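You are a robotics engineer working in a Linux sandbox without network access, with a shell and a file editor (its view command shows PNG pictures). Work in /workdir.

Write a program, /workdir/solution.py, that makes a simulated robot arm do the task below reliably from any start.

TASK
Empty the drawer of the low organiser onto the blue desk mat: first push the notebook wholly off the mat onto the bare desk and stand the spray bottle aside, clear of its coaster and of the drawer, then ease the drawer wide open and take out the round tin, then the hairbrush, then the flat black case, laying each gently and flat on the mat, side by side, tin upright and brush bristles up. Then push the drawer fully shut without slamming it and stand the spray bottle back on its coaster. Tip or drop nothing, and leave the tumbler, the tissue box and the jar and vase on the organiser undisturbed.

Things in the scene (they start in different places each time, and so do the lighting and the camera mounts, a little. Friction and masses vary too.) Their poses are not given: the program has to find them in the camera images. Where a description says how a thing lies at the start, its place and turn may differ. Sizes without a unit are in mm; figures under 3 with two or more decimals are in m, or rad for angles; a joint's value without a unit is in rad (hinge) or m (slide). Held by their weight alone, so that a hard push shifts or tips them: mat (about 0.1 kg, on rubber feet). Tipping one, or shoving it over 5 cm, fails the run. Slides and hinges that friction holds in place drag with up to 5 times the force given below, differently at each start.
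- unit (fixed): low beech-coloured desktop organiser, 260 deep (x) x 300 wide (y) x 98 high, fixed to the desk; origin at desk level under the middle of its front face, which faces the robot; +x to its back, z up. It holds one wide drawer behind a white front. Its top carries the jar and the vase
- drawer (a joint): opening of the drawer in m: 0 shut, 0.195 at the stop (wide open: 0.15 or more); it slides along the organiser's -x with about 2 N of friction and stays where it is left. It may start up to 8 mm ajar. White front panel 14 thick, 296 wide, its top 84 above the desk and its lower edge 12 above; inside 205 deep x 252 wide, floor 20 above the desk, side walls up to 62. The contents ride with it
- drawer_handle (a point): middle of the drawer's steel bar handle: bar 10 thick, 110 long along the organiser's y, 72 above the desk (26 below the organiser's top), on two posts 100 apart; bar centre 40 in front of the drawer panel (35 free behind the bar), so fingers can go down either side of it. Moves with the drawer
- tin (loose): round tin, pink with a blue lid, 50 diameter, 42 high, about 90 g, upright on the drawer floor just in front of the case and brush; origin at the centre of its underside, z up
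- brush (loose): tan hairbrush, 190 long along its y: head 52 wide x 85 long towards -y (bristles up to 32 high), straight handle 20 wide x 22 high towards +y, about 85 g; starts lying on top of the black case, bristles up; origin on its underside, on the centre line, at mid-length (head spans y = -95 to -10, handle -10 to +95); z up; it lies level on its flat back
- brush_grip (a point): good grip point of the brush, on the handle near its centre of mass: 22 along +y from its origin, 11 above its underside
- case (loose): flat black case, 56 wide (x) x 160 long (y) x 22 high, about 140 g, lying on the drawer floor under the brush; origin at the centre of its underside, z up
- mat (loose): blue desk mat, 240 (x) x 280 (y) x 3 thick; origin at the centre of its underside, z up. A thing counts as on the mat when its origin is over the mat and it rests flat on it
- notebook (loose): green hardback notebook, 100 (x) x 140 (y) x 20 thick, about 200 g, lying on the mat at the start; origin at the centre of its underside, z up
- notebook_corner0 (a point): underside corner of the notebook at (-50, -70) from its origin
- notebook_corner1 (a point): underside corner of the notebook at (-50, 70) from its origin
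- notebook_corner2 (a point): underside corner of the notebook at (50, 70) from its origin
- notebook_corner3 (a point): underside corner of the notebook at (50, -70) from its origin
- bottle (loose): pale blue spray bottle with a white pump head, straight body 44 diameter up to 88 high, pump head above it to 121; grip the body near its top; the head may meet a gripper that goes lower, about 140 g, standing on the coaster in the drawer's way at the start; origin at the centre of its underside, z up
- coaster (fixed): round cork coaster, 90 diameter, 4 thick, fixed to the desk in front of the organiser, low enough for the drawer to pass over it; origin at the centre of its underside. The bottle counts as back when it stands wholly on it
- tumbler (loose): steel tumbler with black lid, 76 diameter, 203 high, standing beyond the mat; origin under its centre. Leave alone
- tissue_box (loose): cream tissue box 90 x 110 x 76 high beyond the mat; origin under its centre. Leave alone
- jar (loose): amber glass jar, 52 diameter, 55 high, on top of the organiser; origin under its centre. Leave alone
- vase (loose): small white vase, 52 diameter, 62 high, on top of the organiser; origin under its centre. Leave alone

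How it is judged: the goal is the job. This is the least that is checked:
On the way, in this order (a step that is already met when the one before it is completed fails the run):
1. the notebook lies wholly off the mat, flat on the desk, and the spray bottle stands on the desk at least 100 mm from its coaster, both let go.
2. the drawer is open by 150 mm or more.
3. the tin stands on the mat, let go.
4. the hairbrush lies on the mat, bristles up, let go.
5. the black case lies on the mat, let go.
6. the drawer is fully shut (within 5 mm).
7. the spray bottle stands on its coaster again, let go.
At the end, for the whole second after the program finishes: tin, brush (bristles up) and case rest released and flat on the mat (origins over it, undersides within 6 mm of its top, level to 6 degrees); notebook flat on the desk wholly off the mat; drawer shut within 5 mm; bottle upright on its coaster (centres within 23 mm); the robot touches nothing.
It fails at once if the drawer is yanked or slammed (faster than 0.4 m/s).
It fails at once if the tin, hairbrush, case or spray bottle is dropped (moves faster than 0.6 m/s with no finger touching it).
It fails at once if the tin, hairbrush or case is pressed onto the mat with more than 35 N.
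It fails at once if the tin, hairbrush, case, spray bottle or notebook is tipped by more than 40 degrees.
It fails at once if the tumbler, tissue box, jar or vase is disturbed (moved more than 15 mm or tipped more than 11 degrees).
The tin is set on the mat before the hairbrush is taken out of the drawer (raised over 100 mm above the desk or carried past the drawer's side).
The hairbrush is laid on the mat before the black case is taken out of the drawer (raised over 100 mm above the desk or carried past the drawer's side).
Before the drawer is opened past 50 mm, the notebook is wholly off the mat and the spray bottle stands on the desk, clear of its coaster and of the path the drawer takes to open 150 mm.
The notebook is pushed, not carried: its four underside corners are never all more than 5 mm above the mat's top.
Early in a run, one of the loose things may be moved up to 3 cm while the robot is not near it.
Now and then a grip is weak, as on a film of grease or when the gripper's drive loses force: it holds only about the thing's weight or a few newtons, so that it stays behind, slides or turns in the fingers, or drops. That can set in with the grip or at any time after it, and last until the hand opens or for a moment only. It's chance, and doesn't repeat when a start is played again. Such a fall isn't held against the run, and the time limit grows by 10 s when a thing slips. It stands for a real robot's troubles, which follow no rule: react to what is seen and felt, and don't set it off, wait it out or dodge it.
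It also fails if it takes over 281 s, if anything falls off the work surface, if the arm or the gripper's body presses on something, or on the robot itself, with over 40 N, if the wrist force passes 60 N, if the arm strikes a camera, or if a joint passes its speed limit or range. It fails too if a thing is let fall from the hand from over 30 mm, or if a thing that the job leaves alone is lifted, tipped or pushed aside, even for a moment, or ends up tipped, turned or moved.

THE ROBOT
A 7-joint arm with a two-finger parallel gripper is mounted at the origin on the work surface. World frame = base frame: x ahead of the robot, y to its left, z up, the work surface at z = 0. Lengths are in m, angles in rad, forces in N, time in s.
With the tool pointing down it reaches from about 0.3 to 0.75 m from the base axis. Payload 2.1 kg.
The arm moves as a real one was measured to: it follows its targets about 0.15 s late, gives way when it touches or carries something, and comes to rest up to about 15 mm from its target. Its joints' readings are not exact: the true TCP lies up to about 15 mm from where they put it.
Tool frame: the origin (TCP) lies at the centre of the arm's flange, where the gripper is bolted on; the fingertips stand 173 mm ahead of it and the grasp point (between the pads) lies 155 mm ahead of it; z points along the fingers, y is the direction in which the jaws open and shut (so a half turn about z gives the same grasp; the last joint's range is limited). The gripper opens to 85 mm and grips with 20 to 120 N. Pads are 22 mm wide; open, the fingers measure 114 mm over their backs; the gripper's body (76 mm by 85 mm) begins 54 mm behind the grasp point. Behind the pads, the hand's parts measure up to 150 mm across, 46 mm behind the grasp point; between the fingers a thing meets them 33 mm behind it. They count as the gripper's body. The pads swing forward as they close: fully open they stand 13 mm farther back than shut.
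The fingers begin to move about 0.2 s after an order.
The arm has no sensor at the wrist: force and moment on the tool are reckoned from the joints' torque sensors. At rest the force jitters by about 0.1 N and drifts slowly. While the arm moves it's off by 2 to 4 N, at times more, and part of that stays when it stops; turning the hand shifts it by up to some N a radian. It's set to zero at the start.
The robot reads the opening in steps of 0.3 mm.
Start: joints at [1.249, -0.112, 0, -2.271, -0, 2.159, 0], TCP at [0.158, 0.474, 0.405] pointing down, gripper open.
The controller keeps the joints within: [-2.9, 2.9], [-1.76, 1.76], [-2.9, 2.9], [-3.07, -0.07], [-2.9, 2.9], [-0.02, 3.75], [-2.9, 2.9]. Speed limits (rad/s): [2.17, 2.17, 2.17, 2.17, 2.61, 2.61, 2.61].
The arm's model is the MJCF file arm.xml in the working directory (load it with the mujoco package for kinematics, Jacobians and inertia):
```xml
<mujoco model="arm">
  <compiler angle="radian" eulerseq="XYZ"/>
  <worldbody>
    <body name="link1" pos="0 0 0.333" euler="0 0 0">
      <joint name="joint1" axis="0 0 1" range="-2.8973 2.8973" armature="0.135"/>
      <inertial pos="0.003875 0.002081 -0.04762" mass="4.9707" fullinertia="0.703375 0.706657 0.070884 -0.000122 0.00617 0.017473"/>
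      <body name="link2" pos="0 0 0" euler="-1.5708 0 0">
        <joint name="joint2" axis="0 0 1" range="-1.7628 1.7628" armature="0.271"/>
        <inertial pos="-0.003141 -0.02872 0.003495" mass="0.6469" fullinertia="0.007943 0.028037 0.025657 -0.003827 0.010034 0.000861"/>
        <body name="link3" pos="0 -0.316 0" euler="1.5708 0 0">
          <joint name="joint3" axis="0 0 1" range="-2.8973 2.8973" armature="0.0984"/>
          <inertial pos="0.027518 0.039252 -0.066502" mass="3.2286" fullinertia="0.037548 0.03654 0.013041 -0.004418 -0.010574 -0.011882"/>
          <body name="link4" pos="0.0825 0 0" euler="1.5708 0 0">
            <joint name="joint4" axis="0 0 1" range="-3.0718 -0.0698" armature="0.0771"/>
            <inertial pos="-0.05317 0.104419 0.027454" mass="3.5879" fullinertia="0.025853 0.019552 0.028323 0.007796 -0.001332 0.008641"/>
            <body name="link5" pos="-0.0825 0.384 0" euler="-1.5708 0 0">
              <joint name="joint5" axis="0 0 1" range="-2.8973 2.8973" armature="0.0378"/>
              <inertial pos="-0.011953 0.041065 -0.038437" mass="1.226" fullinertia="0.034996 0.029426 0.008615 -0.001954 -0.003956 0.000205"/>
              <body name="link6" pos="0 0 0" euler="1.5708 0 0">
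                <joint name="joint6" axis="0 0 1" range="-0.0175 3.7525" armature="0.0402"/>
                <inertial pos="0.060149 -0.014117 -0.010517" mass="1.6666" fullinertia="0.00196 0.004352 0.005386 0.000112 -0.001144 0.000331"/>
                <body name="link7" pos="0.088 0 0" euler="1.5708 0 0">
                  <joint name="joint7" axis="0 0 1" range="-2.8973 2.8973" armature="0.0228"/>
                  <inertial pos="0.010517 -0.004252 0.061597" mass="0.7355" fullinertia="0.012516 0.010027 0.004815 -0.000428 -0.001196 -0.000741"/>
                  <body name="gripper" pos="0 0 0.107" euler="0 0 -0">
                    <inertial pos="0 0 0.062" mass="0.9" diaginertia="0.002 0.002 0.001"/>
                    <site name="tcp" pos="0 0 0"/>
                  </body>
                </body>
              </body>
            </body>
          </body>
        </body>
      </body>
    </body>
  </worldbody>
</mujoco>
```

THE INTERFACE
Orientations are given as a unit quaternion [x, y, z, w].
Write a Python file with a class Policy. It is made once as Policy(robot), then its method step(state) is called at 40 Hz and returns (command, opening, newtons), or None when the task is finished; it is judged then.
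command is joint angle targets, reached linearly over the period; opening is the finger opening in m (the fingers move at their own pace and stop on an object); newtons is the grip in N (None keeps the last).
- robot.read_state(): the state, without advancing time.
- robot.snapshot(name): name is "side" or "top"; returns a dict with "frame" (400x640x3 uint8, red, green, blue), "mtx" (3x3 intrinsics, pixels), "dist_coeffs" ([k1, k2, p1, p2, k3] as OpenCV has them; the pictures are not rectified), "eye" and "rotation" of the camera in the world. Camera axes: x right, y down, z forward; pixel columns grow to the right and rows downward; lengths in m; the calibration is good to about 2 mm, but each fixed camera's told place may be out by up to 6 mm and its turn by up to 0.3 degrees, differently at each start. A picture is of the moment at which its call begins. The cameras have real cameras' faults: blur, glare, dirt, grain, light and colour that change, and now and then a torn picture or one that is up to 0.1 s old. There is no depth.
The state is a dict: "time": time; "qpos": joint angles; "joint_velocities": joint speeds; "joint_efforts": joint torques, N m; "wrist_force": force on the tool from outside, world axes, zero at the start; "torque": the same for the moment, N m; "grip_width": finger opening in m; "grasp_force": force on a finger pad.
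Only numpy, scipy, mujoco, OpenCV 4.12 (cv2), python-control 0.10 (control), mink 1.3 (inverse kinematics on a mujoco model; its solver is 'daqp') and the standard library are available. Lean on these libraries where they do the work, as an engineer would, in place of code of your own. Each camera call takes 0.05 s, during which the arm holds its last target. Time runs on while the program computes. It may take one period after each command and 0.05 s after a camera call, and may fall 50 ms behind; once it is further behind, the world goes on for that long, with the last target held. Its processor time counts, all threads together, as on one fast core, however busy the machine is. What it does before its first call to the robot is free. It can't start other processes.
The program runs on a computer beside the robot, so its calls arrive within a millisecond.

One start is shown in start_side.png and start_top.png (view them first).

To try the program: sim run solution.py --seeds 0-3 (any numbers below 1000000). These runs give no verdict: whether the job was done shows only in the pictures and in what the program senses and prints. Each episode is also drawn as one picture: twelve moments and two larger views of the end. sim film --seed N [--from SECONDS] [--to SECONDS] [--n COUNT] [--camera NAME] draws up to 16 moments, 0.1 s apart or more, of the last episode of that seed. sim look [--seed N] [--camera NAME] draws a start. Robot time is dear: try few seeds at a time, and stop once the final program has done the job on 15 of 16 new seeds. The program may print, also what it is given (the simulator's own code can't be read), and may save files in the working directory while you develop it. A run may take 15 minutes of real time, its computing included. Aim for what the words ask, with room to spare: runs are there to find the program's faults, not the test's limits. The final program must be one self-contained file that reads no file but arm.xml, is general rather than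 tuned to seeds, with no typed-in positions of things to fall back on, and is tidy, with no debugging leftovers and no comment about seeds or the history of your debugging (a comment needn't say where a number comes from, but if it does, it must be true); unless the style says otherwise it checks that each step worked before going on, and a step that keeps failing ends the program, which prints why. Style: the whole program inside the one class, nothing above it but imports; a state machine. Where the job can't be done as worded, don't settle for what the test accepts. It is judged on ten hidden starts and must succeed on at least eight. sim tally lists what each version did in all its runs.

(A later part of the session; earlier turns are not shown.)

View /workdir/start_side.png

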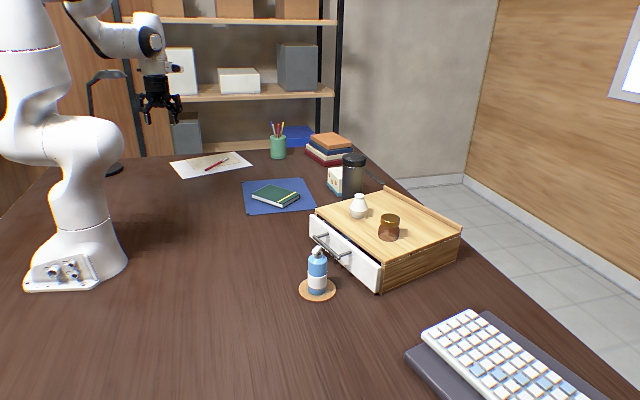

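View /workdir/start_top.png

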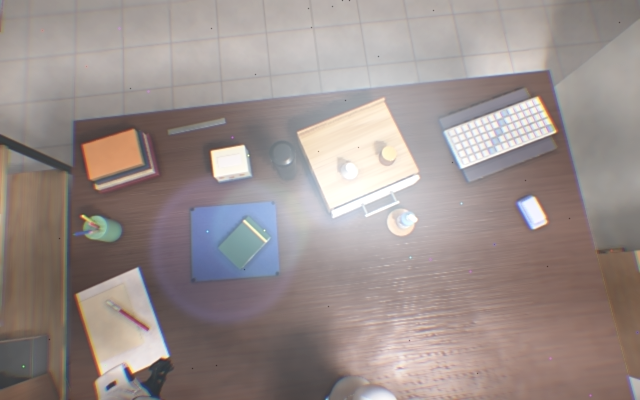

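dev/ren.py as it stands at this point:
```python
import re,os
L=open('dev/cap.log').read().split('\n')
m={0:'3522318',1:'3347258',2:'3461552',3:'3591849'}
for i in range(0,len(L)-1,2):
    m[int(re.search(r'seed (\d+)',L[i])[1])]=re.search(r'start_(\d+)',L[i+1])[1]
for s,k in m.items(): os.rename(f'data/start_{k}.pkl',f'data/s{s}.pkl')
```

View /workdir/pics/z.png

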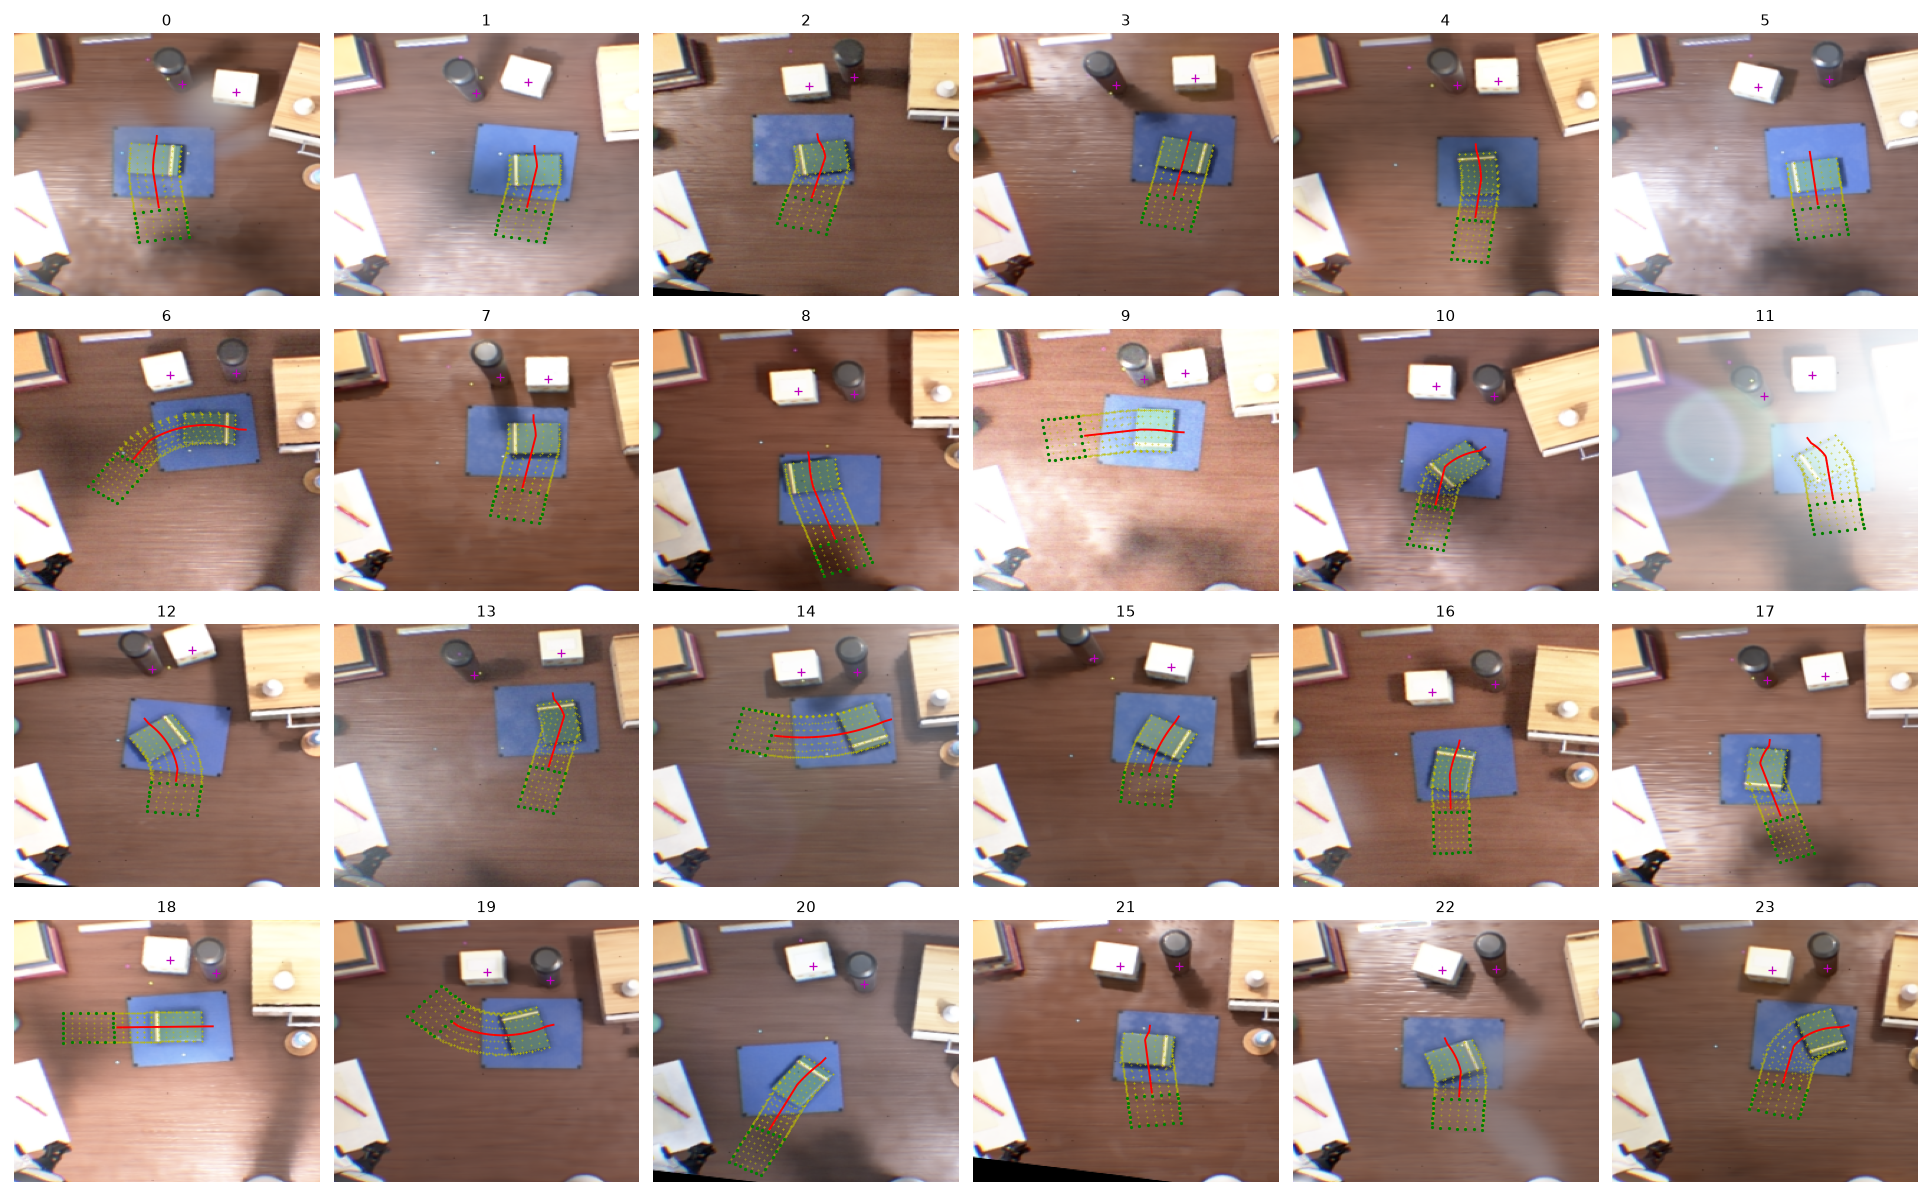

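```bash
cd /workdir; mkdir -p data/old3; mv data/live_* data/old3; python3 - <<'E'
import pickle
ids={s:int(pickle.load(open(f'data/s{s}.pkl','rb'))['top'][0]['eye'][0]*1e6) for s in (11,12,13,14)}
plan={ids[12]:[('bottle',4.5),('tin',2.9),('case',4.0)],ids[13]:[('brush',4.0),('case',0.8)],ids[14]:[('tin',1.0),('brush',2.1)]}
open('dev/inj.py','w').write(f'''
_B2=Policy
class Policy(_B2):
    _plan={plan}
    _t0=None;_until=-1
    def step(s,st):
        r=super().step(st)
        if r is None: return r
        t=st['time']; todo=s._plan.get(s._id,[])
        s._t0=(s._t0 or t) if s.state=='carry' else None
        if s._t0 and todo and todo[0][0]==s.thing and t-s._t0>todo[0][1]:
            s._w=s.held_width+.005; s._until=t+.22; s.report(f'INJECT {{todo.pop(0)}} at {{s.local(s.poses["unit"],s.tip).round(3)}}')
        return (r[0],s._w,r[2]) if t<s._until else r
''')
E
cat solution.py dev/log.py dev/inj.py > dev/run_inj.py; sim run dev/run_inj.py --seeds 11-14
```

```text
seed 11: ran (176.89 s, 2.92 s of it while the program computed)
  peaks (forces smoothed over 0.04 s; joint_speed as a share of its limit): {'wrist_N': 18.33, 'joint_speed': 0.67}
  printed:
    LOG 341687
      30.4 s  push_notebook:    [notebook gap -100 mat [0.516 0.122 0.04 ]]
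      45.3 s  push_notebook:    [notebook gap 43 mat [0.516 0.122 0.04 ]]
      45.3 s  push_notebook: the notebook is off the mat
      46.2 s  locate:    [bottle in unit [-118.   40.] z 0.004 yaw -0.188 score 1.18]
      60.3 s  let_go:    [down at 1.2 laid True]
      65.3 s  locate:    [bottle off goal [4.1 6.4] yaw 0.000 score 1.20]
      65.3 s  locate: the bottle is in its place
      79.3 s  open_drawer:    [drawer 0.1969 score 1.00]
      79.3 s  open_drawer: the drawer is open by 197 mm
      80.0 s  locate:    [tin in unit [-160.  -42.] z 0.020 yaw 0.000 score 0.75]
      94.9 s  let_go:    [down at -0.1 laid True]
      99.5 s  locate:    [tin off goal [-3.9 -2. ] yaw 0.000 score 1.07]
      99.5 s  locate: the tin is in its place
     100.4 s  locate:    [brush in unit [-96. -24.] z 0.042 yaw 0.117 score 0.66]
     115.1 s  let_go:    [down at 1.3 laid True]
     119.7 s  locate:    [brush off goal [-6.1 -1. ] yaw -0.003 score 1.00]
     119.7 s  locate: the brush is in its place
     120.6 s  locate:    [case in unit [-96. -17.] z 0.020 yaw 0.080 score 0.86]
     135.7 s  let_go:    [down at 1.0 laid True]
     140.1 s  locate:    [case off goal [-6.7 -0.2] yaw -0.007 score 0.85]
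     140.1 s  locate: the case is in its place
     154.7 s  shut_drawer:    [drawer 0.0017 score 0.96]
     154.7 s  shut_drawer: the drawer is shut
     155.3 s  locate:    [bottle in unit [-195. -220.] z 0.000 yaw 1.083 score 1.21]
     170.2 s  let_go:    [down at -1.7 laid True]
     174.6 s  locate:    [bottle off goal [-7.   1.9] yaw 0.000 score 1.17]
     174.6 s  locate: the bottle is in its place
     175.3 s  inspect:    [notebook gap 45 mat [0.517 0.125 0.048]]
     175.3 s  inspect:    [drawer 0.0017 score 0.97]
     175.3 s  inspect: the job is done
seed 12: ran (216.66 s, 3.28 s of it while the program computed)
  peaks (forces smoothed over 0.04 s; joint_speed as a share of its limit): {'wrist_N': 18.56, 'joint_speed': 0.69}
  printed:
    LOG 354313
      30.6 s  push_notebook:    [notebook gap -106 mat [ 0.562  0.25  -0.11 ]]
      47.9 s  push_notebook:    [notebook gap 39 mat [ 0.561  0.249 -0.106]]
      47.9 s  push_notebook: the notebook is off the mat
      48.7 s  locate:    [bottle in unit [-99. -23.] z 0.004 yaw -0.081 score 1.19]
      58.5 s  carry: INJECT ('bottle', 4.5) at [-0.113 -0.155]
      58.9 s  carry: stopped: the grip on the bottle weakened, or it met something
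      59.8 s  set_down: the bottle has shifted in the fingers; pressing it level
      60.4 s  let_go:    [down at 21.9 laid False]
      65.2 s  locate:    [bottle in unit [-113. -173.] z 0.000 yaw 1.387 score 1.23]
      76.8 s  let_go:    [down at -0.2 laid True]
      81.7 s  locate:    [bottle off goal [-1.2  7.4] yaw 0.000 score 1.23]
      81.7 s  locate: the bottle is in its place
      95.3 s  open_drawer:    [drawer 0.1940 score 0.97]
      95.3 s  open_drawer: the drawer is open by 194 mm
      96.0 s  locate:    [tin in unit [-157.  -10.] z 0.020 yaw 0.000 score 0.81]
     104.0 s  carry: INJECT ('tin', 2.9) at [-0.158  0.257]
     104.5 s  carry: stopped: the grip on the tin weakened, or it met something
     104.5 s  let_go:    [down at 75.2 laid False]
     104.5 s  let_go: the tin is not between the fingers
     108.6 s  locate:    [tin in unit [-170.  265.] z 0.003 yaw 0.000 score 0.87]
     122.2 s  let_go:    [down at 1.3 laid True]
     127.4 s  locate:    [tin off goal [ 0.1 -5.1] yaw 0.000 score 1.01]
     127.4 s  locate: the tin is in its place
     128.1 s  locate:    [brush in unit [-95.  -4.] z 0.042 yaw 0.016 score 0.98]
     142.7 s  let_go:    [down at 1.3 laid True]
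     147.6 s  locate:    [brush off goal [-2.8 -3.5] yaw -0.012 score 1.33]
     147.6 s  locate: the brush is in its place
     148.4 s  locate:    [case in unit [-98.   9.] z 0.020 yaw 0.073 score 1.19]
     158.4 s  carry: INJECT ('case', 4.0) at [-0.093  0.285]
     158.9 s  carry: stopped: the grip on the case weakened, or it met something
     158.9 s  let_go:    [down at 75.3 laid False]
     158.9 s  let_go: the case is not between the fingers
     163.2 s  locate:    [case in unit [-87. 287.] z 0.003 yaw -0.809 score 0.77]
     176.0 s  let_go:    [down at 0.2 laid True]
     180.7 s  locate:    [case off goal [-3.7 -5.6] yaw -0.015 score 1.08]
     180.7 s  locate: the case is in its place
     195.7 s  shut_drawer:    [drawer -0.0003 score 1.05]
     195.7 s  shut_drawer: the drawer is shut
     196.4 s  locate:    [bottle in unit [-121. -218.] z 0.000 yaw 2.817 score 1.22]
     210.0 s  let_go:    [down at -1.1 laid True]
     214.4 s  locate:    [bottle off goal [-8.1  1.2] yaw 0.000 score 1.21]
     214.4 s  locate: the bottle is in its place
     215.1 s  inspect:    [notebook gap 38 mat [ 0.561  0.25  -0.112]]
     215.1 s  inspect:    [drawer -0.0003 score 1.04]
     215.1 s  inspect: the job is done
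seed 13: ran (219.27 s, 3.39 s of it while the program computed)
  peaks (forces smoothed over 0.04 s; joint_speed as a share of its limit): {'wrist_N': 20.47, 'joint_speed': 0.67}
  printed:
    LOG 369013
      30.8 s  push_notebook:    [notebook gap -113 mat [0.623 0.108 0.057]]
      47.2 s  push_notebook:    [notebook gap 37 mat [0.623 0.108 0.059]]
      47.2 s  push_notebook: the notebook is off the mat
      48.1 s  locate:    [bottle in unit [-119.   46.] z 0.004 yaw -0.127 score 1.00]
      54.1 s  carry: stopped: the grip on the bottle weakened, or it met something
      56.0 s  let_go:    [down at 1.7 laid False]
      60.5 s  locate:    [bottle in unit [-119.   49.] z 0.004 yaw -0.127 score 1.02]
      75.0 s  let_go:    [down at 1.2 laid True]
      80.6 s  locate:    [bottle off goal [3.3 6.7] yaw 0.000 score 0.93]
      80.6 s  locate: the bottle is in its place
      94.9 s  open_drawer:    [drawer 0.1962 score 1.02]
      94.9 s  open_drawer: the drawer is open by 196 mm
      95.6 s  locate:    [tin in unit [-160.   40.] z 0.020 yaw 0.000 score 0.82]
     110.2 s  let_go:    [down at 1.3 laid True]
     115.0 s  locate:    [tin off goal [-1.2 -2.2] yaw 0.000 score 1.14]
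     115.0 s  locate: the tin is in its place
     115.9 s  locate:    [brush in unit [-94.  -2.] z 0.042 yaw 0.013 score 1.07]
     125.7 s  carry: INJECT ('brush', 4.0) at [-0.048  0.312]
     126.4 s  carry: stopped: the grip on the brush weakened, or it met something
     126.4 s  let_go:    [down at 52.6 laid False]
     126.4 s  let_go: the brush is not between the fingers
     130.7 s  locate:    [brush in unit [-25. 328.] z 0.003 yaw -0.880 score 1.29]
     143.7 s  let_go:    [down at 0.4 laid True]
     148.6 s  locate:    [brush off goal [ 0.9 -1. ] yaw -0.002 score 1.36]
     148.6 s  locate: the brush is in its place
     149.6 s  locate:    [case in unit [-97.   7.] z 0.020 yaw 0.071 score 1.05]
     156.5 s  carry: INJECT ('case', 0.8) at [-0.099  0.008]
     156.8 s  carry: stopped: the grip on the case weakened, or it met something
     157.7 s  let_go:    [down at 59.7 laid False]
     157.7 s  let_go: the case is not between the fingers
     162.1 s  locate:    [case in unit [-98.   8.] z 0.020 yaw 0.060 score 1.00]
     177.5 s  let_go:    [down at 2.1 laid True]
     182.3 s  locate:    [case off goal [-5.5 -2. ] yaw -0.020 score 1.02]
     182.3 s  locate: the case is in its place
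     196.7 s  shut_drawer:    [drawer 0.0014 score 1.10]
     196.7 s  shut_drawer: the drawer is shut
     197.4 s  locate:    [bottle in unit [-216. -219.] z 0.000 yaw 1.090 score 0.93]
     212.5 s  let_go:    [down at -1.6 laid True]
     217.0 s  locate:    [bottle off goal [-7.3  1.7] yaw 0.000 score 1.03]
     217.0 s  locate: the bottle is in its place
     217.7 s  inspect:    [notebook gap 37 mat [0.623 0.109 0.055]]
     217.7 s  inspect:    [drawer 0.0016 score 1.10]
     217.7 s  inspect: the job is done
seed 14: ran (217.83 s, 3.33 s of it while the program computed)
  peaks (forces smoothed over 0.04 s; joint_speed as a share of its limit): {'wrist_N': 19.55, 'joint_speed': 0.66}
  printed:
    LOG 365880
      30.7 s  push_notebook:    [notebook gap -112 mat [0.585 0.172 0.05 ]]
      49.1 s  push_notebook:    [notebook gap 33 mat [0.585 0.172 0.052]]
      49.1 s  push_notebook: the notebook is off the mat
      50.0 s  locate:    [bottle in unit [-105.   57.] z 0.004 yaw -0.114 score 1.05]
      55.6 s  carry: stopped: the grip on the bottle weakened, or it met something
      56.1 s  let_go:    [down at 0.1 laid False]
      60.4 s  locate:    [bottle in unit [-105.   58.] z 0.004 yaw -0.114 score 1.04]
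      65.7 s  carry: stopped: the grip on the bottle weakened, or it met something
      66.2 s  let_go:    [down at -1.0 laid False]
      70.5 s  locate:    [bottle in unit [-105.   60.] z 0.004 yaw -0.114 score 1.02]
      85.1 s  let_go:    [down at 1.3 laid True]
      90.6 s  locate:    [bottle off goal [2.1 9.2] yaw 0.000 score 1.11]
      90.6 s  locate: the bottle is in its place
     104.4 s  open_drawer:    [drawer 0.1936 score 1.04]
     104.4 s  open_drawer: the drawer is open by 194 mm
     105.1 s  locate:    [tin in unit [-152.  -12.] z 0.020 yaw 0.000 score 0.91]
     111.3 s  carry: INJECT ('tin', 1.0) at [-0.153 -0.011]
     111.9 s  carry: stopped: the grip on the tin weakened, or it met something
     111.9 s  let_go:    [down at 75.5 laid False]
     111.9 s  let_go: the tin is not between the fingers
     116.0 s  locate:    [tin in unit [-161.   21.] z 0.020 yaw 0.000 score 0.75]
     131.2 s  let_go:    [down at 1.4 laid True]
     136.0 s  locate:    [tin off goal [-3.8 -6.1] yaw 0.000 score 1.06]
     136.0 s  locate: the tin is in its place
     136.8 s  locate:    [brush in unit [-93.  13.] z 0.042 yaw 0.013 score 1.01]
     144.5 s  carry: INJECT ('brush', 2.1) at [-0.092  0.216]
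     145.1 s  carry: stopped: the grip on the brush weakened, or it met something
     145.1 s  let_go:    [down at 52.6 laid False]
     145.1 s  let_go: the brush is not between the fingers
     149.1 s  locate:    [brush in unit [-98. 255.] z 0.003 yaw 0.103 score 1.26]
     165.1 s  let_go:    [down at 0.8 laid False]
     170.0 s  locate:    [brush in unit [ 17. 383.] z 0.003 yaw 1.507 score 1.26]
     180.6 s  let_go:    [down at -0.4 laid False]
     185.5 s  locate:    [brush in unit [ 23. 382.] z 0.003 yaw 1.525 score 1.26]
     196.1 s  let_go:    [down at -0.4 laid False]
     200.9 s  locate:    [brush in unit [ 25. 382.] z 0.003 yaw 1.516 score 1.26]
     211.6 s  let_go:    [down at -0.4 laid False]
     216.4 s  locate:    [brush in unit [ 23. 382.] z 0.003 yaw 1.523 score 1.26]
     216.4 s  locate: giving up: can't get the brush to its place
seed 11 drawn, picture: /workdir/pics/film_49_11.png
seed 12 drawn, picture: /workdir/pics/film_49_12.png
seed 13 drawn, picture: /workdir/pics/film_49_13.png
seed 14 drawn, picture: /workdir/pics/film_49_14.png
4 run
```

```bash
cd /workdir && wc solution.py && cat -n solution.py | sed -n 1,520p
```

```bash
cd /workdir && cat -n solution.py | sed -n 521,900p
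```

```bash
cd /workdir && cat -n solution.py | sed -n '901,$p'
```

```text
 1051  6405 56103 solution.py
     1	import collections
     2	
     3	import cv2
     4	import mink
     5	import mujoco
     6	import numpy as np
     7	from scipy.spatial.transform import Rotation
     8	
     9	
    10	class Policy:
    11	    """Empties the organiser's drawer onto the desk mat.
    12	
    13	    A state machine. Each state is a generator method: it yields once per control period and returns the name of
    14	    the next state. JOB lists the stages in order. A thing is moved by the loop
    15	    locate -> grasp -> carry -> set_down -> let_go -> locate, which is left only when the thing is in its place.
    16	
    17	    Things are found by fitting their outlines to the edges in both pictures. The arm is tied to the cameras'
    18	    frame by touching the desk and the organiser. A pose is (x, y, z, yaw, drawer opening). The hand always points
    19	    down; its target is (x, y, z, yaw) of the shut fingertips, and the jaws move at right angles to that yaw.
    20	    """
    21	
    22	    class Blocked(Exception):
    23	        """The empty hand met something where the way should have been free."""
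    24	
    25	    Stage = collections.namedtuple("Stage", "state thing place", defaults=(None, None))
    26	    JOB = (Stage("survey"), Stage("feel_desk"), Stage("feel_front"), Stage("feel_side"),
    27	           Stage("push_notebook"), Stage("locate", "bottle", "aside"), Stage("open_drawer"),
    28	           Stage("locate", "tin", "mat"), Stage("locate", "brush", "mat"), Stage("locate", "case", "mat"),
    29	           Stage("shut_drawer"), Stage("locate", "bottle", "coaster"), Stage("inspect"), Stage("done"))
    30	
    31	    # Per thing: width between the pads, opening on the way down, grip point along its y, fingertip level and top
    32	    # of the gripped part above its underside, and the least outline score at which it counts as seen.
    33	    Thing = collections.namedtuple("Thing", "width opening along level top seen")
    34	    THINGS = dict(bottle=Thing(0.044, 0.085, 0.0, 0.069, 0.104, 0.7), tin=Thing(0.05, 0.085, 0.0, 0.014, 0.042, 0.5),
    35	                  brush=Thing(0.02, 0.05, 0.014, 0.004, 0.022, 0.58), case=Thing(0.056, 0.08, 0.0, 0.0, 0.022, 0.6))
    36	    ROUND = ("bottle", "tin")
    37	    # Places in the mat's frame, spaced to leave room for the fingers; the long things lie along its x.
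    38	    SLOTS = dict(tin=(-0.045, 0.102), brush=(-0.005, 0.028), case=(0.0, -0.061))
    39	
    40	    # Half sizes, heights, and places along the organiser's x.
    41	    MAT, NOTEBOOK, TISSUES = (0.12, 0.14), (0.05, 0.07), (0.045, 0.055)
    42	    UNIT_SIDE, DRAWER_SIDE, TUMBLER_RADIUS = 0.15, 0.132, 0.038
    43	    MAT_TOP, COASTER_TOP, NOTEBOOK_TOP, FLOOR = 0.003, 0.004, 0.02, 0.02
    44	    PANEL, HANDLE, STOP = -0.014, -0.054, 0.195
    45	
    46	    DT = 0.025
    47	    DOWN = np.array([0, 0, -1.0])
    48	    FINGERS, HALF_PAD, GRIP = 0.173, 0.011, 40.0
    49	    TRAVEL_HEIGHT, CARRY_HEIGHT, REACH = 0.18, 0.095, 0.76
    50	    SPEED_LIMITS = np.array([2.17] * 4 + [2.61] * 3)
    51	    # Bearings from the base at which the hand waits while the cameras look.
    52	    LEFT, AHEAD, RIGHT = 0.9, 0.15, -0.7
    53	
    54	    # Approximate model of the arm's own servo, for the feed-forward. With it the arm runs LAG periods late.
    55	    JOINT_STIFFNESS = np.array([40.0, 30, 50, 25, 35, 25, 10])
    56	    JOINT_DAMPING = np.array([5.0, 7.5, 6.3, 6.3, 3.8, 2.5, 1.3])
    57	    TOOL_STIFFNESS = np.repeat([700.0, 12.0], 3)
    58	    TOOL_DAMPING = np.repeat([36.0, 1.5], 3)
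    59	    JOINT_FRICTION = np.array([0.96, 1.2, 0.8, 0.56, 0.8, 0.89, 0.44])
    60	    LAG = 3
    61	
    62	    # A tint says how a surface differs from its surroundings: (brighter, bluer than red, greener).
    63	    PLAIN, BRIGHT, WHITE, WOOD = (0, 0, 0), (1, 0, 0), (0.7, 0.7, 0), (0.7, -0.5, 0)
    64	    BLUE, GREEN, PINK, TAN = (0, 2, 0), (0, 0, 5), (0, -1, -3), (0.5, -3, -1)
    65	    BLURS = (4.0, 2.0, 0.7)
    66	    SEEN = 0.55
    67	
    68	    def __init__(self, robot):
    69	        cv2.setNumThreads(1)
    70	        self.robot = robot
    71	        self.rng = np.random.default_rng(0)
    72	        self.shapes = self.make_shapes()
    73	
    74	        self.arm = mujoco.MjModel.from_xml_path("arm.xml")
    75	        self.kinematics = mujoco.MjData(self.arm)
    76	        self.configuration = mink.Configuration(self.arm)
    77	        self.tool_task = mink.FrameTask("tcp", "site", 1.0, 0.5, lm_damping=1e-3)
    78	        self.posture_task = mink.PostureTask(self.arm, [0, 0, 0.05, 0, 0.02, 0, 0])
    79	        self.posture_task.set_target(np.zeros(7))
    80	        self.offset = np.zeros(3)  # from where the joints put the fingertips to where the cameras would
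    81	        self.forces = collections.deque(maxlen=4)
    82	        self.opening, self.held_width = 0.085, None
    83	
    84	        self.camera_shifts = {"top": np.zeros(3), "side": np.zeros(3)}
    85	        self.doubted = None  # a camera that saw too little to be lined up with the other
    86	        self.poses, self.places = {}, {}
    87	        self.laid, self.dropped = set(), set()
    88	
    89	        self.stage, self.failures = 0, collections.Counter()
    90	        self.state, self.thing, self.action = self.JOB[0].state, None, None
    91	
    92	    # ---- The state machine
    93	
    94	    def step(self, sensed):
    95	        self.sense(sensed)
    96	        if self.action is None:
    97	            self.start_servo()
    98	            self.action = getattr(self, self.state)()
    99	        while True:
   100	            try:
   101	                next(self.action)
   102	                return self.servo(), self.opening, self.GRIP
   103	            except StopIteration as end:
   104	                self.state = end.value
   105	            except self.Blocked:
   106	                self.state = self.retry("the hand met something on its way")
   107	            if self.state in ("done", "failed"):
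   108	                return None
   109	            self.action = getattr(self, self.state)()
   110	
   111	    def advance(self):
   112	        self.stage += 1
   113	        self.failures.clear()
   114	        state, self.thing, place = self.JOB[self.stage]
   115	        if self.thing:
   116	            self.places[self.thing] = place
   117	            self.laid.discard(self.thing)
   118	        return state
   119	
   120	    def retry(self, why, tries=4):
   121	        self.failures[self.state] += 1
   122	        if self.failures[self.state] >= tries:
   123	            return self.give_up(why)
   124	        self.report(f"{why}; trying again")
   125	        return self.state
   126	
   127	    def give_up(self, why):
   128	        self.report(f"giving up: {why}")
   129	        return "failed"
   130	
   131	    def report(self, text):
   132	        print(f"{self.sensed['time']:6.1f} s  {self.state}: {text}")
   133	
   134	    # ---- States
   135	
   136	    def survey(self):
   137	        """Find everything that is in plain view."""
   138	        yield from self.wait(0.1 + self.failures["survey"])
   139	        self.look(6)
   140	        unit, _ = self.fit("unit", (0.6, 0, 0, 0, 0.004), (0.2, 0.45, 0, 0.6, 0), 0.02, 0.12, blur=0)
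   141	        mat, _ = self.fit("mat", (0.5, 0, 0, 0, 0), (0.25, 0.5, 0, 0.6, 0), 0.02, 0.15, blur=0)
   142	        found = dict(unit=self.align_cameras(unit, mat))
   143	        found["mat"] = self.fit("mat", mat, (0.025, 0.025, 0, 0.05, 0), 0.006, 0.03)
   144	        unit, mat = found["unit"][0], found["mat"][0]
   145	        found["notebook"] = self.fit("notebook", mat + (0, 0, self.MAT_TOP, 0, 0), (0.11, 0.12, 0, 1.6, 0), 0.012, 0.16)
   146	        found["coaster"] = self.fit("coaster", self.pose(self.at(unit, -0.15, 0)), (0.12, 0.15, 0, 0, 0), 0.007)
   147	        on_coaster = found["coaster"][0] + (0, 0, self.COASTER_TOP, 0, 0)
   148	        found["bottle"] = self.fit("bottle", on_coaster, (0.06, 0.06, 0, 0, 0), 0.005)
   149	        unseen = [name for name, (_, score) in found.items() if score < self.SEEN]
   150	        if unseen:
   151	            return self.retry(f"can't make out the {', '.join(unseen)}")
   152	        beyond_mat = self.pose(self.at(mat, 0.28, 0))
   153	        found["tumbler"] = self.fit("tumbler", beyond_mat, (0.14, 0.28, 0, 0, 0), 0.009)
   154	        found["tissues"] = self.fit("tissues", beyond_mat, (0.14, 0.28, 0, 1.6, 0), 0.014, 0.25)
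   155	        self.poses = {name: pose for name, (pose, _) in found.items()}
   156	        self.poses["aside"] = self.choose_aside()
   157	        return self.advance()
   158	
   159	    def feel_desk(self):
   160	        """Touch the desk to learn the fingertips' true height."""
   161	        self.opening = 0.0
   162	        yield from self.travel(self.poses["aside"], self.poses["unit"][3])
   163	        yield from self.move(z=0.028)
   164	        if not (yield from self.creep(self.DOWN, 0.05)):
   165	            return self.retry("felt no desk")
   166	        self.correct(self.DOWN * self.tip[2])
   167	        return self.advance()
   168	
   169	    def feel_front(self):
   170	        """Touch the drawer's front, on the side away from the bottle, to learn the error along the organiser's x."""
   171	        unit = self.poses["unit"]
   172	        ahead = self.heading(unit[3])
   173	        face = self.PANEL - unit[4] - self.HALF_PAD
   174	        yield from self.move(z=self.TRAVEL_HEIGHT)
   175	        self.look(3)
   176	        self.find("bottle", 0.04)
   177	        right_in_reach = np.linalg.norm(self.at(unit, face, -0.11)) < self.REACH - 0.01
   178	        side = -0.11 if self.local(unit, self.poses["bottle"])[1] > 0 and right_in_reach else 0.12
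   179	        yield from self.travel(self.at(unit, face - 0.028, side), unit[3])
   180	        if (yield from self.lower(0.066, clear=0.09)):
   181	            return self.retry("met something in front of the drawer")
   182	        felt = yield from self.creep(ahead, 0.06)
   183	        if felt:
   184	            self.correct(ahead * (face - self.local(unit, self.tip)[0]))
   185	        yield from self.move(self.target[:3] - 0.012 * ahead)
   186	        return self.advance() if felt else self.retry("felt no drawer front")
   187	
   188	    def feel_side(self):
   189	        """Touch whichever side of the organiser is easier to get at, to learn the error along its y."""
   190	        unit = self.poses["unit"]
   191	        face = -self.UNIT_SIDE - self.HALF_PAD
   192	        right, left = (self.at(unit, 0.012, sign * (face - 0.028)) for sign in (1, -1))
   193	        use_right = min(self.REACH - np.linalg.norm(right), 0.02) > self.neighbour_gap(left) - 0.09
   194	        start, inward = (right, 1) if use_right else (left, -1)
   195	        across = inward * self.heading(unit[3] + np.pi / 2)
   196	        yield from self.travel(start, unit[3] + np.pi / 2)
   197	        if (yield from self.lower(0.08, clear=0.104)):
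   198	            return self.retry("met something beside the organiser")
   199	        felt = yield from self.creep(across, 0.06)
   200	        if felt:
   201	            self.correct(across * (face - inward * self.local(unit, self.tip)[1]))
   202	        yield from self.move(self.target[:3] - 0.012 * across)
   203	        return self.advance() if felt else self.retry("felt no side of the organiser")
   204	
   205	    def push_notebook(self):
   206	        """Look; unless the notebook is well off the mat, push it with both fingertips and come back to look again."""
   207	        yield from self.withdraw(self.RIGHT)
   208	        if not (self.find("mat", 0.07, 0.25) and self.find("notebook", 0.07, 0.7)):
   209	            return self.retry("can't see the mat and the notebook", 6)
   210	        if self.notebook_is_clear():
   211	            self.report("the notebook is off the mat")
   212	            return self.advance()
   213	        if self.failures["pushes"] == 4:
   214	            return self.give_up("the notebook won't leave the mat")
   215	        self.find("tumbler", 0.035)
   216	        self.find("tissues", 0.035, 0.2)
   217	        path, self.opening, notebook_path = self.plan_push()
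   218	        yield from self.travel(path[0], path[0, 3], exact=True)
   219	        if self.has_moved("notebook"):
   220	            return self.retry("the notebook has moved", 6)
   221	        if (yield from self.lower(path[0, 2], clear=0.028)):
   222	            return self.retry("met something behind the notebook", 6)
   223	        loads = []
   224	
   225	        def dragging_the_mat():
   226	            if self.sensed["grasp_force"] > 0.1:
   227	                loads.append(self.sensed["grasp_force"])
   228	            return len(loads) > 20 and min(loads[-8:]) > np.median(loads[:20]) + 0.4
   229	
   230	        self.failures["pushes"] += 1
   231	        if (yield from self.follow(path, speed=0.05, limit=15, until=dragging_the_mat)):
   232	            self.report("the notebook caught on something")
   233	        reached = np.argmin(self.distance(path, self.tip))
   234	        self.poses["notebook"] = notebook_path[reached]
   235	        yield from self.move(self.target[:3] + 0.012 * self.heading(self.bearing(notebook_path[reached], self.tip)))
   236	        return "push_notebook"
   237	
   238	    def locate(self):
   239	        """Find the thing. If it is in its place the stage is done; otherwise fetch it from where it is."""
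   240	        thing = self.thing
   241	        yield from self.withdraw(self.RIGHT if thing == "bottle" else self.AHEAD)
   242	        if thing in self.SLOTS:
   243	            self.find("mat", 0.03, 0.15)
   244	        if not self.find_thing(thing):
   245	            if thing in self.laid and self.failures["locate"] >= 2:
   246	                self.report(f"the {thing} can't be seen, but was felt to come down in its place")
   247	                return self.advance()
   248	            return self.retry(f"can't see the {thing} standing or lying as it should", 5)
   249	        if self.is_placed(thing):
   250	            self.report(f"the {thing} is in its place")
   251	            return self.advance()
   252	        if self.failures["fetches"] == 5:
   253	            return self.give_up(f"can't get the {thing} to its place")
   254	        self.failures["fetches"] += 1
   255	        self.failures["locate"] = 0
   256	        self.laid.discard(thing)
   257	        return "grasp"
   258	
   259	    def grasp(self):
   260	        thing, pose, size = self.thing, self.poses[self.thing], self.THINGS[self.thing]
   261	        self.opening = size.opening
   262	        spot = self.at(pose, 0, size.along)
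   263	        yield from self.travel(spot, self.grasp_yaw(spot), exact=True)
   264	        if self.has_moved(thing):
   265	            self.report(f"the {thing} has moved")
   266	            return "locate"
   267	        clear = max(pose[2] + size.top + 0.006, self.CARRY_HEIGHT if thing in self.dropped else 0)
   268	        if (yield from self.lower(pose[2] + size.level, clear)):
   269	            self.report(f"met something on the way down to the {thing}")
   270	            return "locate"
   271	        if not (yield from self.close(size.width)):
   272	            self.report(f"the fingers have no firm hold on the {thing}")
   273	            return "let_go"
   274	        self.hang = self.tip[2] - pose[2]
   275	        self.dropped.discard(thing)
   276	        return "carry"
   277	
   278	    def carry(self):
   279	        """Carry the thing to above its place. If that is cut short, it is set down where it is."""
   280	        thing, pose, yaw = self.thing, self.poses[self.thing], self.target[3]
   281	        for leg in self.plan_carry():
   282	            if (yield from self.move(**leg, limit=12)):
   283	                self.report(f"stopped: the grip on the {thing} weakened, or it met something")
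   284	                break
   285	        pose[3] += self.target[3] - yaw
   286	        pose[:2] = self.at(self.pose(self.tip, pose[3]), 0, -self.THINGS[thing].along)[:2]
   287	        return "let_go" if self.grip_is_lost() else "set_down"
   288	
   289	    def set_down(self):
   290	        """Lower the thing until it is felt to rest on what is below."""
   291	        thing, pose = self.thing, self.poses[self.thing]
   292	        pose[2] = self.grounds(thing, pose)[0][1]
   293	        level = pose[2] + self.hang
   294	        if self.target[2] > level + 0.03:
   295	            yield from self.move(z=level + 0.026, speed=0.07, limit=8, until=self.grip_is_lost)
   296	        yield from self.settle()
   297	        rest = self.force()
   298	        # A weak grip lets the thing slide up between the fingers with no force to feel.
   299	        beyond = 0.002 if self.grip_is_weak() else 0.007
   300	        touched = yield from self.creep(self.DOWN, self.target[2] - level + beyond, force=4, rest=rest)
   301	        if touched and self.tip[2] > level + 0.006:
   302	            self.report(f"the {thing} has shifted in the fingers; pressing it level")
   303	            yield from self.creep(self.DOWN, self.target[2] - level, force=12, rest=rest)
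   304	        if touched and abs(self.tip[2] - level) < 0.006 and self.distance(pose, self.goal(thing)) < 0.005:
   305	            self.laid.add(thing)
   306	        return "let_go"
   307	
   308	    def let_go(self):
   309	        thing, size = self.thing, self.THINGS[self.thing]
   310	        if self.grip_is_lost():
   311	            self.report(f"the {thing} is not between the fingers")
   312	            self.dropped.add(thing)
   313	        yield from self.release(size.opening if thing in self.ROUND else size.width + 0.02)
   314	        yield from self.move(z=self.target[2] + 0.03, speed=0.05)
   315	        return "locate"
   316	
   317	    def open_drawer(self):
   318	        """Grip the handle and ease the drawer out to its stop, giving way sideways so that it does not bind."""
   319	        unit = self.poses["unit"]
   320	        self.opening = 0.032
   321	        yield from self.travel(self.at(unit, self.HANDLE - unit[4], 0), unit[3] + np.pi / 2)
   322	        if (yield from self.lower(0.059, clear=0.09)):
   323	            self.report("met something on the way down to the handle")
   324	        else:
   325	            rest = self.force()
   326	            if (yield from self.close(0.01)):
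   327	                nearly = self.at(unit, self.HANDLE - self.STOP + 0.008, 0)
   328	                gives = np.array([self.heading(unit[3] + np.pi / 2), self.DOWN])
   329	                if not (yield from self.move(nearly, speed=0.045, limit=25, gives=gives, until=self.grip_is_lost)):
   330	                    yield from self.creep(-self.heading(unit[3]), 0.022, force=16, rest=rest)
   331	            yield from self.release(0.032)
   332	        yield from self.withdraw(self.AHEAD)
   333	        if not self.find_drawer() or unit[4] < self.STOP - 0.012:
   334	            return self.retry("the drawer is not wide open")
   335	        self.report(f"the drawer is open by {1000 * unit[4]:.0f} mm")
   336	        return self.advance()
   337	
   338	    def shut_drawer(self):
   339	        """Push on the handle with shut fingers, slowly at the end, until the drawer is felt to stop."""
   340	        unit = self.poses["unit"]
   341	        ahead = self.heading(unit[3])
   342	        face = self.HANDLE - 0.005 - self.HALF_PAD
   343	        self.opening = 0.0
   344	        yield from self.travel(self.at(unit, face - unit[4] - 0.014, 0), unit[3])
   345	        if (yield from self.lower(0.06, clear=0.084)):
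   346	            return self.retry("met something in front of the handle")
   347	        rest = self.force()
   348	        yield from self.creep(ahead, 0.03, speed=0.02)
   349	        if self.local(unit, self.tip)[0] < face - 0.02:
   350	            yield from self.move(self.at(unit, face - 0.012, 0), speed=0.05, limit=25)
   351	        stopped = yield from self.creep(ahead, 0.05, force=16, rest=rest)
   352	        unit[4] = face - self.local(unit, self.tip)[0]
   353	        felt_shut = stopped and unit[4] < 0.006
   354	        yield from self.move(self.target[:3] - 0.015 * ahead)
   355	        yield from self.withdraw(self.RIGHT)
   356	        if not (self.find_drawer() and unit[4] < 0.007 and felt_shut):
   357	            return self.retry("the drawer is not shut")
   358	        self.report("the drawer is shut")
   359	        return self.advance()
   360	
   361	    def inspect(self):
   362	        """Check that the later steps left the earlier ones as they were."""
   363	        yield from self.withdraw(self.RIGHT)
   364	        wrong = [thing for thing in self.THINGS if not (self.find_thing(thing) and self.is_placed(thing))]
   365	        if not (self.find("notebook", 0.03, 0.3) and self.notebook_is_clear()):
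   366	            wrong.append("notebook")
   367	        if not (self.find_drawer() and self.poses["unit"][4] < 0.007):
   368	            wrong.append("drawer")
   369	        if wrong:
   370	            return self.retry(f"not seen in place: {', '.join(wrong)}", 3)
   371	        self.report("the job is done")
   372	        return self.advance()
   373	
   374	    # ---- Where things are
   375	
   376	    def align_cameras(self, unit, mat):
   377	        """Shift one camera to agree with the other about the drawer's front, or else the mat.
   378	
   379	        Returns the organiser's pose and score.
   380	        """
   381	        def front(pose):
   382	            return self.at(pose, -pose[4], 0)
   383	
   384	        units, mats = {}, {}
   385	        for name, view in self.views.items():
   386	            units[name] = self.fit("unit", unit, (0.025, 0.03, 0, 0.04, 0.01), 0.005, 0.02, views=[view])
   387	            mats[name] = self.fit("mat", mat, (0.025, 0.03, 0, 0.05, 0), 0.006, 0.03, views=[view])
   388	        leader, other = ("top", "side") if units["top"][1] > min(0.75, units["side"][1]) else ("side", "top")
   389	        self.doubted = other
   390	        for fits in (units, mats):
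   391	            if self.doubted and min(fits[leader][1], fits[other][1]) > self.SEEN:
   392	                shift = front(fits[leader][0]) - front(fits[other][0])
   393	                self.camera_shifts[other] += shift
   394	                self.views[other]["eye"] += shift
   395	                self.doubted = None
   396	        # The front is seen more exactly than the gap behind it, which is known to be 0 to 8 mm.
   397	        unit, score = units[leader]
   398	        ajar = np.clip(unit[4], 0.002, 0.006)
   399	        unit[:3], unit[4] = self.at(unit, ajar - unit[4], 0), ajar
   400	        return unit, score
   401	
   402	    def find(self, name, shift, turn=0.0):
   403	        """Look for something near where it was last known to be."""
   404	        pose, score = self.fit(name, self.poses[name], (shift, shift, 0, turn, 0), 0.007, 0.1)
   405	        if score > self.SEEN:
   406	            self.poses[name] = pose
   407	        return score > self.SEEN
   408	
   409	    def find_drawer(self):
   410	        unit = self.poses["unit"]
   411	        pose, score = self.fit("drawer", np.append(unit[:4], 0.1), (0, 0, 0, 0, 0.11), 0.002)
   412	        if score > self.SEEN:
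   413	            unit[4] = pose[4]
   414	        return score > self.SEEN
   415	
   416	    def find_thing(self, thing):
   417	        """Look for a thing that gets carried, on each surface it may be on; with both cameras, then with each."""
   418	        unit, misses = self.poses["unit"], self.failures["locate"]
   419	        if thing in self.laid:
   420	            centre, shift, turn = self.poses[thing], 0.03, 0.3
   421	        elif thing in self.dropped:
   422	            centre, shift, turn = self.poses[thing], 0.08 + 0.03 * misses, min(0.7 + 0.8 * misses, np.pi)
   423	        elif thing in self.poses:
   424	            centre, shift, turn = self.poses[thing], 0.05, 0.4
   425	        else:
   426	            centre, shift, turn = self.pose(self.at(unit, 0.09 - unit[4], 0), unit[3]), 0.08, 0.4
   427	        span = (shift, shift, 0, 0 if thing in self.ROUND else turn, 0)
   428	        around = shift * np.linspace(-1, 1, 7)
   429	        grounds = {ground for x in around for y in around for ground in self.grounds(thing, centre + (x, y, 0, 0, 0))}
   430	        for views in (None, *([view] for view in self.views.values())):
   431	            best = self.THINGS[thing].seen, None
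   432	            for shape, z in sorted(grounds):
   433	                pose, score = self.fit(shape, (*centre[:2], z, centre[3], 0), span, 0.008, 0.12, views=views)
   434	                if score > best[0] and (shape, z) in self.grounds(thing, pose):
   435	                    best = score, pose
   436	            if best[1] is not None:
   437	                self.poses[thing] = best[1]
   438	                return True
   439	        return False
   440	
   441	    def has_moved(self, name):
   442	        """Take a last look from above the thing, in case it was moved while the hand was on its way."""
   443	        self.look(3)
   444	        known = self.poses[name]
   445	        span = (0.04, 0.04, 0, 0 if name in self.ROUND else 0.3, 0)
   446	        pose, score = self.fit(self.grounds(name, known)[0][0], known, span, 0.007, 0.1)
   447	        return score > 0.8 and self.distance(pose, known) > 0.012
   448	
   449	    def grounds(self, thing, pose):
   450	        """The outlines to look for and the heights of the underside that go with a place, likeliest first."""
   451	        def outline(where):
   452	            return f"{thing}_on_{where}" if f"{thing}_on_{where}" in self.shapes else thing
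   453	
   454	        if self.in_drawer(pose):
   455	            if thing != "brush":
   456	                return [(thing, self.FLOOR)]
   457	            on_case = [(thing, self.FLOOR + self.THINGS["case"].top)]
   458	            return on_case + [(thing, self.FLOOR)] * (thing in self.dropped)
   459	        if self.gap(pose, self.poses["mat"], self.MAT) < 0:
   460	            return [(outline("mat"), self.MAT_TOP)]
   461	        if self.gap(pose, self.poses["notebook"], self.NOTEBOOK) < 0:
   462	            return [(thing, self.NOTEBOOK_TOP)]
   463	        return [(outline("desk"), self.COASTER_TOP if self.distance(pose, self.poses["coaster"]) < 0.045 else 0.0)]
   464	
   465	    def in_drawer(self, pose):
   466	        x, y = self.local(self.poses["unit"], pose)
   467	        return -self.poses["unit"][4] < x < 0 and abs(y) < self.DRAWER_SIDE
   468	
   469	    def goal(self, thing):
   470	        if self.places[thing] != "mat":
   471	            return self.poses[self.places[thing]]
   472	        mat = self.poses["mat"]
   473	        return self.pose(self.at(mat, *self.SLOTS[thing]), mat[3] - np.pi / 2)
   474	
   475	    def is_placed(self, thing):
   476	        pose, goal = self.poses[thing], self.goal(thing)
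   477	        askew = 0 if thing in self.ROUND else abs(self.wrap(pose[3] - goal[3], np.pi))
   478	        slack = 0.022 if thing in self.laid and self.places[thing] != "coaster" else 0.014
   479	        return self.distance(pose, goal) < slack and askew < 0.2
   480	
   481	    def notebook_is_clear(self):
   482	        return self.notebook_gap(self.notebook_rim(self.poses["notebook"])) > 0.012
   483	
   484	    def notebook_rim(self, poses):
   485	        """Points around the notebook's edge, for one pose or a row of them."""
   486	        xs, ys = np.meshgrid(np.linspace(-1, 1, 7), np.linspace(-1, 1, 7))
   487	        rim = np.maximum(np.abs(xs), np.abs(ys)) == 1
   488	        xs, ys = xs[rim, None] * self.NOTEBOOK[0], ys[rim, None] * self.NOTEBOOK[1]
   489	        yaw = poses[..., None, 3]
   490	        return poses[..., None, :3] + xs * self.heading(yaw) + ys * self.heading(yaw + np.pi / 2)
   491	
   492	    def notebook_gap(self, rim):
   493	        """How far the notebook is from the mat and from the drawer's path."""
   494	        drawer_path = self.unit_gap(rim, (-0.28, 0), (-self.UNIT_SIDE, self.UNIT_SIDE))
   495	        return np.minimum(self.gap(rim, self.poses["mat"], self.MAT), drawer_path).min(-1)
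   496	
   497	    def unit_gap(self, points, xs, ys):
   498	        """How far points are from a rectangle given in the organiser's frame."""
   499	        unit = self.poses["unit"]
   500	        centre = self.pose(self.at(unit, np.mean(xs), np.mean(ys)), unit[3])
   501	        return self.gap(points, centre, (np.ptp(xs) / 2, np.ptp(ys) / 2))
   502	
   503	    def neighbour_gap(self, points):
   504	        """How near the points come to the tumbler or the tissue box."""
   505	        return min(self.distance(points, self.poses["tumbler"]).min() - self.TUMBLER_RADIUS,
   506	                   self.gap(points, self.poses["tissues"], self.TISSUES).min())
   507	
   508	    # ---- Planning
   509	
   510	    def choose_aside(self):
   511	        """A bare spot for the bottle, in easy reach, beside the drawer's path on the side away from the mat."""
   512	        unit = self.poses["unit"]
   513	        spots = np.array([self.at(unit, x, y) for x in np.arange(-0.36, -0.11, 0.02) for y in (-0.225, -0.245)])
   514	        ring = 0.04 * self.heading(np.linspace(0, 2 * np.pi, 16))
   515	        reach = np.linalg.norm(spots, axis=1)
   516	        cost = (self.distance(spots, self.poses["coaster"]) + self.clutter(spots[:, None] + ring)
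   517	                + 3 * np.maximum(reach - 0.66, 0) + 3 * np.maximum(0.38 - reach, 0))
   518	        return self.pose(spots[np.argmin(cost)])
   519	
   520	    def plan_push(self):
```

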